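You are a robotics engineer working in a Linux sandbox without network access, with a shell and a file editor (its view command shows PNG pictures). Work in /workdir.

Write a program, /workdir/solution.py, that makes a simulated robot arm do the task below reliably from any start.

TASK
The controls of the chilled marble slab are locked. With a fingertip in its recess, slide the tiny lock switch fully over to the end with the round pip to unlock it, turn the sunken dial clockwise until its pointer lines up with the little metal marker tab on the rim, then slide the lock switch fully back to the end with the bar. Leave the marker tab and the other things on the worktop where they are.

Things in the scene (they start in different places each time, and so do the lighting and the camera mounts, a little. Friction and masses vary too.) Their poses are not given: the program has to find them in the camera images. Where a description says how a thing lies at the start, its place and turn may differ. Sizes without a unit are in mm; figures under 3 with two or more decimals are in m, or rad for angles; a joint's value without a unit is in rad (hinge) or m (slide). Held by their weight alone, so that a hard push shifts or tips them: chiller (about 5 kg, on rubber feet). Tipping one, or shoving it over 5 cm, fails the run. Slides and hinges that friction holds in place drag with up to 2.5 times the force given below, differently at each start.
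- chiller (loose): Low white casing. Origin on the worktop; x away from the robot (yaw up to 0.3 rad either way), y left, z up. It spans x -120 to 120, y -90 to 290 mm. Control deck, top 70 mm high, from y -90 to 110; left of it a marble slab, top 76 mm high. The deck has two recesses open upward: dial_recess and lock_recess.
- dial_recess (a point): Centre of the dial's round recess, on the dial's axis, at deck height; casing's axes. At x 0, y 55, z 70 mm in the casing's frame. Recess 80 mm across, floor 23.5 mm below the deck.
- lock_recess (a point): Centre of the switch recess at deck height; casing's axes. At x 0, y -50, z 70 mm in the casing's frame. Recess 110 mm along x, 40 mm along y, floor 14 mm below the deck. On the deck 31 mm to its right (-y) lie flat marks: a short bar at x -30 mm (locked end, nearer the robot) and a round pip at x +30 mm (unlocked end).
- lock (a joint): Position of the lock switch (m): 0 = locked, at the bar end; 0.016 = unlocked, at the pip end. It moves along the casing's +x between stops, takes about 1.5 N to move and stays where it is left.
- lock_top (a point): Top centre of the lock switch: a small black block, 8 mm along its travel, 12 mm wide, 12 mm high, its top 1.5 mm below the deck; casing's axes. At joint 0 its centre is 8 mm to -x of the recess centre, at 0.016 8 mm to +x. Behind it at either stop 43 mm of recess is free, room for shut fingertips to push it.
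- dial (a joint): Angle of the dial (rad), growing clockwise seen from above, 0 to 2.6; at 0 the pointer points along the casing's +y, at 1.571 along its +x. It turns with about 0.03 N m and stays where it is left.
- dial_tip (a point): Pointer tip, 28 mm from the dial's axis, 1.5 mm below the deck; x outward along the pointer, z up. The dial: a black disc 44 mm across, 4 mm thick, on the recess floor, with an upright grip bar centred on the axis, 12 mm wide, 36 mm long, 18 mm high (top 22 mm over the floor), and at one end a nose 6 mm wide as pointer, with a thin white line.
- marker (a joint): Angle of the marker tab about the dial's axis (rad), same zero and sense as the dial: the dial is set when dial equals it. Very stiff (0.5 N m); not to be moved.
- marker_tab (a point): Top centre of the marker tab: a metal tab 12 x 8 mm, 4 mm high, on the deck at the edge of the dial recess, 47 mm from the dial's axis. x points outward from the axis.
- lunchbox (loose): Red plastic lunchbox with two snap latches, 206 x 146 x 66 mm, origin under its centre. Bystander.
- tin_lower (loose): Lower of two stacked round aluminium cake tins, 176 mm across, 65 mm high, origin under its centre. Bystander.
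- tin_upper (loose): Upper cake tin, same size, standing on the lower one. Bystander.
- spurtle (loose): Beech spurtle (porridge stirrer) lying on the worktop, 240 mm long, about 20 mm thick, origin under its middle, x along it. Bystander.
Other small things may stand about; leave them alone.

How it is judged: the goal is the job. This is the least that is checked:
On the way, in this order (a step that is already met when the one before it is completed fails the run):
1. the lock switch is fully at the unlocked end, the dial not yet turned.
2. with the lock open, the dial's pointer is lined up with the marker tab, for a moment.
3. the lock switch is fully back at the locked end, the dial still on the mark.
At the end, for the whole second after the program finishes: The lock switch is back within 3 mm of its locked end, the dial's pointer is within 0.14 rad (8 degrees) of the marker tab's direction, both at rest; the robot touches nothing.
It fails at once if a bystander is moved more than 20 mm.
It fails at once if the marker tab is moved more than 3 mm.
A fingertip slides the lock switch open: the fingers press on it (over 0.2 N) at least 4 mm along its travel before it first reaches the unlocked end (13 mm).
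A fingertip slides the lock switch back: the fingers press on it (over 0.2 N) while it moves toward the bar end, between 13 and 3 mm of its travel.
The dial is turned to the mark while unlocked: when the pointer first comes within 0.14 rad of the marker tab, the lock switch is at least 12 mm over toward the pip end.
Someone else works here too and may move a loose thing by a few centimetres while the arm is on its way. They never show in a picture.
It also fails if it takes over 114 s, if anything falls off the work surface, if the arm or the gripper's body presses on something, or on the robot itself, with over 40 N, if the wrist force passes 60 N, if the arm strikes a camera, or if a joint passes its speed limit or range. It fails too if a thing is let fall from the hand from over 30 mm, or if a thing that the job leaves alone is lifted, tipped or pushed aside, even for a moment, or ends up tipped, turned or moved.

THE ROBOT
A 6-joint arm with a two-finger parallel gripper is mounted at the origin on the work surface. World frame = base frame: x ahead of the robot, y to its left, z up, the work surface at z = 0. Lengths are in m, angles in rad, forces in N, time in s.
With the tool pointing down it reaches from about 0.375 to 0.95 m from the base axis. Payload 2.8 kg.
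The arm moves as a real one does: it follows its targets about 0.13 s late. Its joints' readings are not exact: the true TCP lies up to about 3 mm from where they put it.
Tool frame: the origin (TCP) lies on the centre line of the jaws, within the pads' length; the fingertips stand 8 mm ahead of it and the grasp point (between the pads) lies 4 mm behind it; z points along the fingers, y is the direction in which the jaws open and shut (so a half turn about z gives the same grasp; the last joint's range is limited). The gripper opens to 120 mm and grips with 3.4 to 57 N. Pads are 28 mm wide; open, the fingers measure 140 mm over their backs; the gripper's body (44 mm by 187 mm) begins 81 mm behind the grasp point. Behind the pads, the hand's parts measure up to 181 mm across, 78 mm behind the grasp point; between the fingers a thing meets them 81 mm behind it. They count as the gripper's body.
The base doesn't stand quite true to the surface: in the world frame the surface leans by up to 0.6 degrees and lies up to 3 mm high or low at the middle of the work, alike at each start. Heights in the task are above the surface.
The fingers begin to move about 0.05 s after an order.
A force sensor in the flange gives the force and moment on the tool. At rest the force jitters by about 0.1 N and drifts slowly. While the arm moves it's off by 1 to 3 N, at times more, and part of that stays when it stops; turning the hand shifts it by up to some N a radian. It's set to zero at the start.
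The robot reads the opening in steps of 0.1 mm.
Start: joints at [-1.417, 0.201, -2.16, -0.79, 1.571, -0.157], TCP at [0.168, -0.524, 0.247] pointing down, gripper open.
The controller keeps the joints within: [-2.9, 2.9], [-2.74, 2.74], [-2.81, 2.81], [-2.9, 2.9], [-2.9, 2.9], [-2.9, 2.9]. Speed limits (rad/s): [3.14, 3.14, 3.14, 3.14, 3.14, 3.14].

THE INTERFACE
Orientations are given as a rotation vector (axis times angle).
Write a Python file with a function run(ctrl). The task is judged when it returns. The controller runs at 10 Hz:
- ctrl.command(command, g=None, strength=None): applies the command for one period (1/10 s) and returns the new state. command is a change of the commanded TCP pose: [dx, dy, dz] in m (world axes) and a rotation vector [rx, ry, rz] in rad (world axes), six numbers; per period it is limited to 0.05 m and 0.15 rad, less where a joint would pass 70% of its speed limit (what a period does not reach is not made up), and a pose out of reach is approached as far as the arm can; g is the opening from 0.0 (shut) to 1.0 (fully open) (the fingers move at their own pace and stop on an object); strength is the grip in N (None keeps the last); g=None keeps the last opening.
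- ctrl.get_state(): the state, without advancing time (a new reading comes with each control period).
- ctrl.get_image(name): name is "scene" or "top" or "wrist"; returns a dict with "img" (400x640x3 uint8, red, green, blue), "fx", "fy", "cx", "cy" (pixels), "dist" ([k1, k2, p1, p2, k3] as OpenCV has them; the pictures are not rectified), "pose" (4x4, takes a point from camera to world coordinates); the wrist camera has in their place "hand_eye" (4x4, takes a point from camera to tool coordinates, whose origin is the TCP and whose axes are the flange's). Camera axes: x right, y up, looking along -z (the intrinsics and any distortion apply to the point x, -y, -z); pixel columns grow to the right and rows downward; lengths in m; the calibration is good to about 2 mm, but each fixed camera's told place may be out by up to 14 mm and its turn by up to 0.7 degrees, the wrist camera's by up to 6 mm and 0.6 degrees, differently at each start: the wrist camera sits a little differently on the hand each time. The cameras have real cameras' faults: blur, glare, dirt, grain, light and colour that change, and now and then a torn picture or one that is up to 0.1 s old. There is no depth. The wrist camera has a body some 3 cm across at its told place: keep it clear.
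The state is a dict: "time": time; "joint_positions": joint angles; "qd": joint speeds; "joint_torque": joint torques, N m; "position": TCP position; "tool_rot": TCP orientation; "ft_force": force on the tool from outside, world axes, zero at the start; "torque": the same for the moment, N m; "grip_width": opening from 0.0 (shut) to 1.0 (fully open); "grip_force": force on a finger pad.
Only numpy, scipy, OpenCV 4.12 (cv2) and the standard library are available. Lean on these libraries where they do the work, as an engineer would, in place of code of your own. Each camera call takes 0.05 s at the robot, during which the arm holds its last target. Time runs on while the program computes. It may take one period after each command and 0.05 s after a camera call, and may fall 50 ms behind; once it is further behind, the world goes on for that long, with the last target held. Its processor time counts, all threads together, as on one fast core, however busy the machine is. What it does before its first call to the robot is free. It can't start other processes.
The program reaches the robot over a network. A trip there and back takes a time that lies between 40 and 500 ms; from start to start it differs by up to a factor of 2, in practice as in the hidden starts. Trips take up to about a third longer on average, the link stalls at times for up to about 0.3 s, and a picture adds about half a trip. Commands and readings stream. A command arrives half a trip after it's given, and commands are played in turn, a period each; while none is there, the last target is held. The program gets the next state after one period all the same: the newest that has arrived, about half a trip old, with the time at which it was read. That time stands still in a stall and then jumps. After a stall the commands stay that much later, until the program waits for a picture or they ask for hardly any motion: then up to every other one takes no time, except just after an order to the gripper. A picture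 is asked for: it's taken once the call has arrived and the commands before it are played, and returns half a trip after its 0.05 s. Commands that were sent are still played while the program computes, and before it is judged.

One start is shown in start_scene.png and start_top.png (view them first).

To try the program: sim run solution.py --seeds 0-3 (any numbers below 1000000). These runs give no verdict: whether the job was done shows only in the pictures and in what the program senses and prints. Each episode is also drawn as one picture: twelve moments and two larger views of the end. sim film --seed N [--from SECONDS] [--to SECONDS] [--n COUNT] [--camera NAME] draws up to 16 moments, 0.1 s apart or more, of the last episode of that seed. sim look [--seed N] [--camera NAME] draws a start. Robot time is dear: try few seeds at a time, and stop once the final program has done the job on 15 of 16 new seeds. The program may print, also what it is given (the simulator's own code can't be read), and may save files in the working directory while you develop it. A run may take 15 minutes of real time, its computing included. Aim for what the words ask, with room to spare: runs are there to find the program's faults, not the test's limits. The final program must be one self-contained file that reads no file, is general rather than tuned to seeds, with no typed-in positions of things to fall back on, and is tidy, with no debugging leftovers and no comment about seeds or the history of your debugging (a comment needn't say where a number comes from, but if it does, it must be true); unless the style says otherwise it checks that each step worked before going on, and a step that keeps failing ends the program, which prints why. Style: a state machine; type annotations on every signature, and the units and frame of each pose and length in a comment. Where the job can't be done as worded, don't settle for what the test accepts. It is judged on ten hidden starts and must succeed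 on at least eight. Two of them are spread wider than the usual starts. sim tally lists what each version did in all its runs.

View /workdir/start_scene.png

View /workdir/start_top.png

```bash
cd /workdir; ls -la; sim --help; sim run --help; sim film --help; sim look --help; nproc; python3 --version
```

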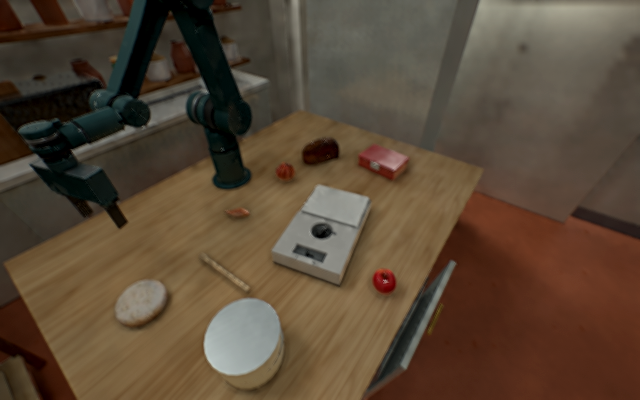

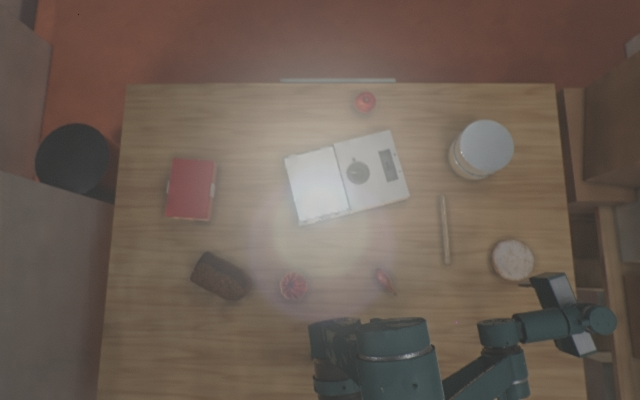

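```text
total 536
drwxr-xr-x  3 agent agent   4096 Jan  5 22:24 .
drwxr-xr-x 23 root  root    4096 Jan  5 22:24 ..
drwxr-xr-x  2 agent agent   4096 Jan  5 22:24 pics
-rw-r--r--  1 agent agent 274419 Jan  1  1970 start_scene.png
-rw-r--r--  1 agent agent 259901 Jan  1  1970 start_top.png
usage: sim [-h] {run,look,film,tally} ...

positional arguments:
  {run,look,film,tally}

options:
  -h, --help            show this help message and exit
usage: sim run [-h] [--seeds SEEDS] [--film] program

positional arguments:
  program

options:
  -h, --help     show this help message and exit
  --seeds SEEDS
  --film
usage: sim film [-h] [--seed SEED] [--from START] [--to STOP] [--n N]
                [--camera CAMERA]

options:
  -h, --help       show this help message and exit
  --seed SEED
  --from START
  --to STOP
  --n N
  --camera CAMERA
usage: sim look [-h] [--seed SEED] [--camera CAMERA]

options:
  -h, --help       show this help message and exit
  --seed SEED
  --camera CAMERA
4
Python 3.13.15
```

```bash
cd /workdir; for s in 1 2 3 4 5 6; do sim look --seed $s --camera top; done; sim look --seed 1 --camera wrist; sim look --seed 2; ls pics; python3 -c "import cv2,scipy;print(cv2.__version__,scipy.__version__)"; python3 -c "import matplotlib"
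```

```text
picture: /workdir/pics/look_1.png
picture: /workdir/pics/look_2.png
picture: /workdir/pics/look_3.png
picture: /workdir/pics/look_4.png
picture: /workdir/pics/look_5.png
picture: /workdir/pics/look_6.png
picture: /workdir/pics/look_7.png
picture: /workdir/pics/look_8.png
look_1.png
look_2.png
look_3.png
look_4.png
look_5.png
look_6.png
look_7.png
look_8.png
4.12.0 1.16.1
Traceback (most recent call last):
  File "<string>", line 1, in <module>
    import matplotlib
ModuleNotFoundError: No module named 'matplotlib'
```

```bash
cd /workdir; python3 -c "
import cv2,numpy as np
im=[cv2.imread(f'pics/look_{i}.png') for i in range(1,9)]
print([i.shape for i in im])
im=[cv2.resize(i,(640,400)) for i in im]
cv2.imwrite('m.png',np.vstack([np.hstack(im[i:i+2]) for i in range(0,8,2)]))"
```

View /workdir/m.png

```text
[(400, 640, 3), (400, 640, 3), (400, 640, 3), (400, 640, 3), (400, 640, 3), (400, 640, 3), (400, 640, 3), (400, 640, 3)]
```

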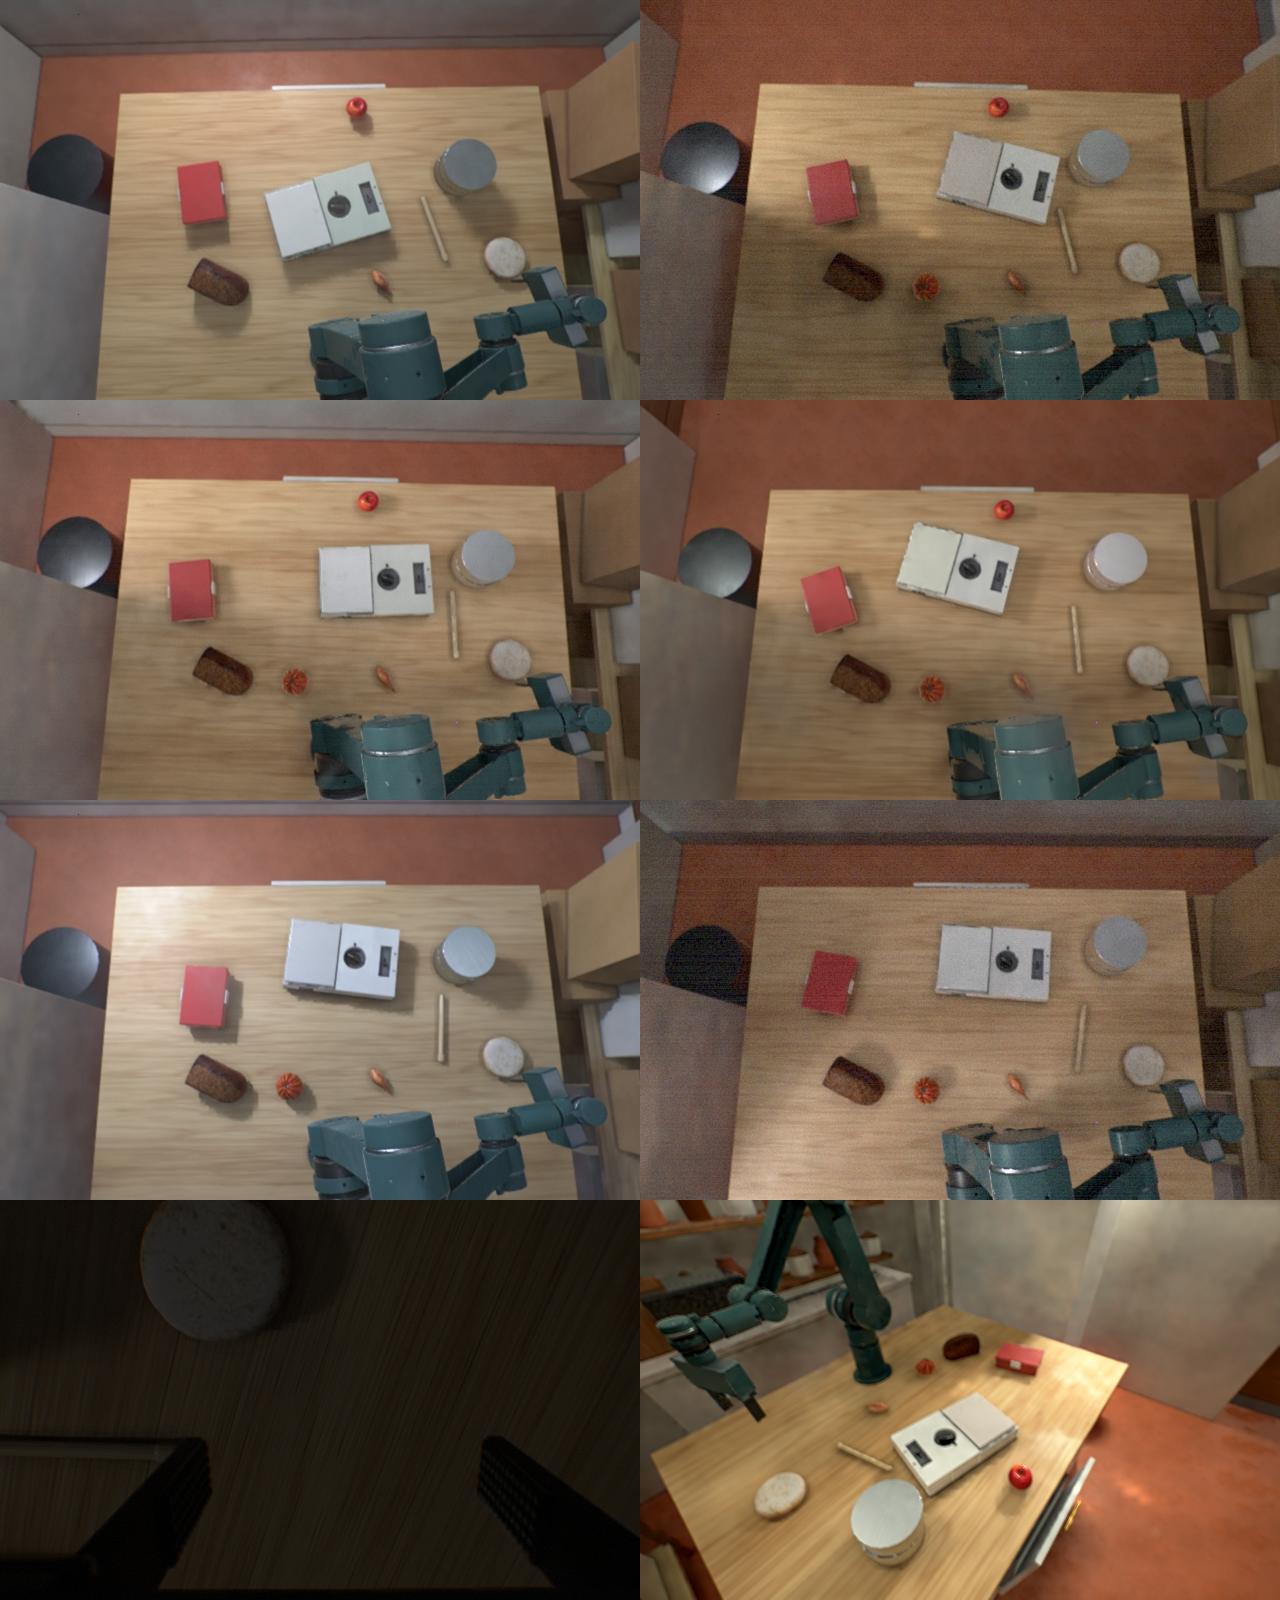

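```bash
cd /workdir; mkdir -p data; cat > p0.py <<'E'
import numpy as np, pickle, time
def run(ctrl):
    s=ctrl.get_state()
    d={n:ctrl.get_image(n) for n in ('top','scene','wrist')}
    np.set_printoptions(precision=4,suppress=True)
    print(s, ctrl.get_state()['time'])
    for n in d: print(n,{k:v for k,v in d[n].items() if k!='img'})
    d['s']=s
    pickle.dump(d,open(f"/workdir/data/s_{int(d['top']['img'].sum())}.pk",'wb'))
E
sim run p0.py --seeds 0-1; sim run p0.py --seeds 2-15 >/dev/null; ls data; sim tally
```

```text
seed 0: ran (3.34 s)
  peaks (forces smoothed over 0.04 s; joint_speed as a share of its limit): {'wrist_N': 0.04, 'joint_speed': 0.0}
  printed:
    {'time': 0.0, 'joint_positions': array([-1.4174,  0.2008, -2.1606, -0.7857,  1.5708, -0.1574]), 'qd': array([ 0.0011, -0.0015, -0.0018, -0.0011, -0.0037,  0.0001]), 'joint_torque': array([ -0.008 , -40.5665,  23.7277,  -3.8867,   0.0035,   0.0092]), 'position': array([ 0.168 , -0.5225,  0.2454]), 'tool_rot': array([-2.5357,  1.8488,  0.0055]), 'ft_force': array([0., 0., 0.]), 'torque': array([-0.0001, -0.0007,  0.0004]), 'grip_force': 0.0, 'grip_width': 0.9998334443704197} 1.8417
    top {'fx': 393.54, 'fy': 393.06, 'cx': 316.42, 'cy': 202.01, 'dist': array([-0.0525,  0.0642,  0.0005,  0.0004, -0.0226]), 'pose': array([[-0.013 ,  0.9849, -0.1725,  0.2767],
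           [-0.9999, -0.014 , -0.0045,  0.0464],
           [-0.0068,  0.1724,  0.985 ,  1.3528],
           [ 0.    ,  0.    ,  0.    ,  1.    ]])}
    scene {'fx': 274.59259259259255, 'fy': 274.59259259259255, 'cx': 319.5, 'cy': 199.5, 'dist': array([-0.0091,  0.0116,  0.    ,  0.    ,  0.    ]), 'pose': array([[ 0.7848, -0.4088,  0.4659,  0.9937],
           [ 0.6198,  0.5161, -0.5912, -0.5791],
           [ 0.0012,  0.7527,  0.6584,  0.7952],
           [ 0.    ,  0.    ,  0.    ,  1.    ]])}
    wrist {'fx': 393.47, 'fy': 392.87, 'cx': 317.61, 'cy': 196.28, 'dist': array([-0.0539,  0.0594, -0.0003,  0.0005, -0.0197]), 'hand_eye': array([[ 0.0006,  0.9642,  0.2651,  0.0747],
           [ 1.    , -0.0007,  0.0001, -0.0161],
           [ 0.0003,  0.2651, -0.9642, -0.1547],
           [ 0.    ,  0.    ,  0.    ,  1.    ]])}
seed 1: ran (3.93 s)
  peaks (forces smoothed over 0.04 s; joint_speed as a share of its limit): {'wrist_N': 0.04, 'joint_speed': 0.0}
  printed:
    {'time': 0.0, 'joint_positions': array([-1.4174,  0.2008, -2.1606, -0.7857,  1.5708, -0.1574]), 'qd': array([-0.0013,  0.0002, -0.0012,  0.0002,  0.0031,  0.0031]), 'joint_torque': array([ -0.003 , -40.5968,  23.7391,  -3.8832,   0.0291,   0.0215]), 'position': array([ 0.168 , -0.5225,  0.2454]), 'tool_rot': array([-2.5357,  1.8488,  0.0055]), 'ft_force': array([0., 0., 0.]), 'torque': array([0.0085, 0.0057, 0.0032]), 'grip_force': 0.0, 'grip_width': 0.9998334443704197} 2.35
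    top {'fx': 393.54, 'fy': 393.06, 'cx': 316.42, 'cy': 202.01, 'dist': array([-0.0525,  0.0642,  0.0005,  0.0004, -0.0226]), 'pose': array([[-0.0197,  0.9834, -0.1804,  0.2494],
           [-0.9996, -0.0225, -0.0139,  0.0599],
           [-0.0178,  0.18  ,  0.9835,  1.3678],
           [ 0.    ,  0.    ,  0.    ,  1.    ]])}
    scene {'fx': 274.59259259259255, 'fy': 274.59259259259255, 'cx': 319.5, 'cy': 199.5, 'dist': array([-0.0091,  0.0116,  0.    ,  0.    ,  0.    ]), 'pose': array([[ 0.7913, -0.3927,  0.4687,  0.9996],
           [ 0.6114,  0.4957, -0.6169, -0.5978],
           [ 0.0099,  0.7747,  0.6323,  0.749 ],
           [ 0.    ,  0.    ,  0.    ,  1.    ]])}
    wrist {'fx': 393.47, 'fy': 392.87, 'cx': 317.61, 'cy': 196.28, 'dist': array([-0.0539,  0.0594, -0.0003,  0.0005, -0.0197]), 'hand_eye': array([[ 0.0006,  0.9642,  0.2651,  0.0747],
           [ 1.    , -0.0007,  0.0001, -0.0161],
           [ 0.0003,  0.2651, -0.9642, -0.1547],
           [ 0.    ,  0.    ,  0.    ,  1.    ]])}
2 run
s_114355719.pk
s_124068681.pk
s_52798802.pk
s_67124545.pk
s_67931611.pk
s_70625208.pk
s_71376450.pk
s_75708157.pk
s_77786665.pk
s_80497316.pk
s_80646234.pk
s_81328342.pk
s_84841416.pk
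s_86475519.pk
s_86565734.pk
s_91045266.pk
version 1, p0.py: 16 runs, on seeds 0-15; peak wrist force 0 N, highest fall 0 mm, largest shift of a thing to be left alone 0 mm
The program as it stands hasn't run.
```

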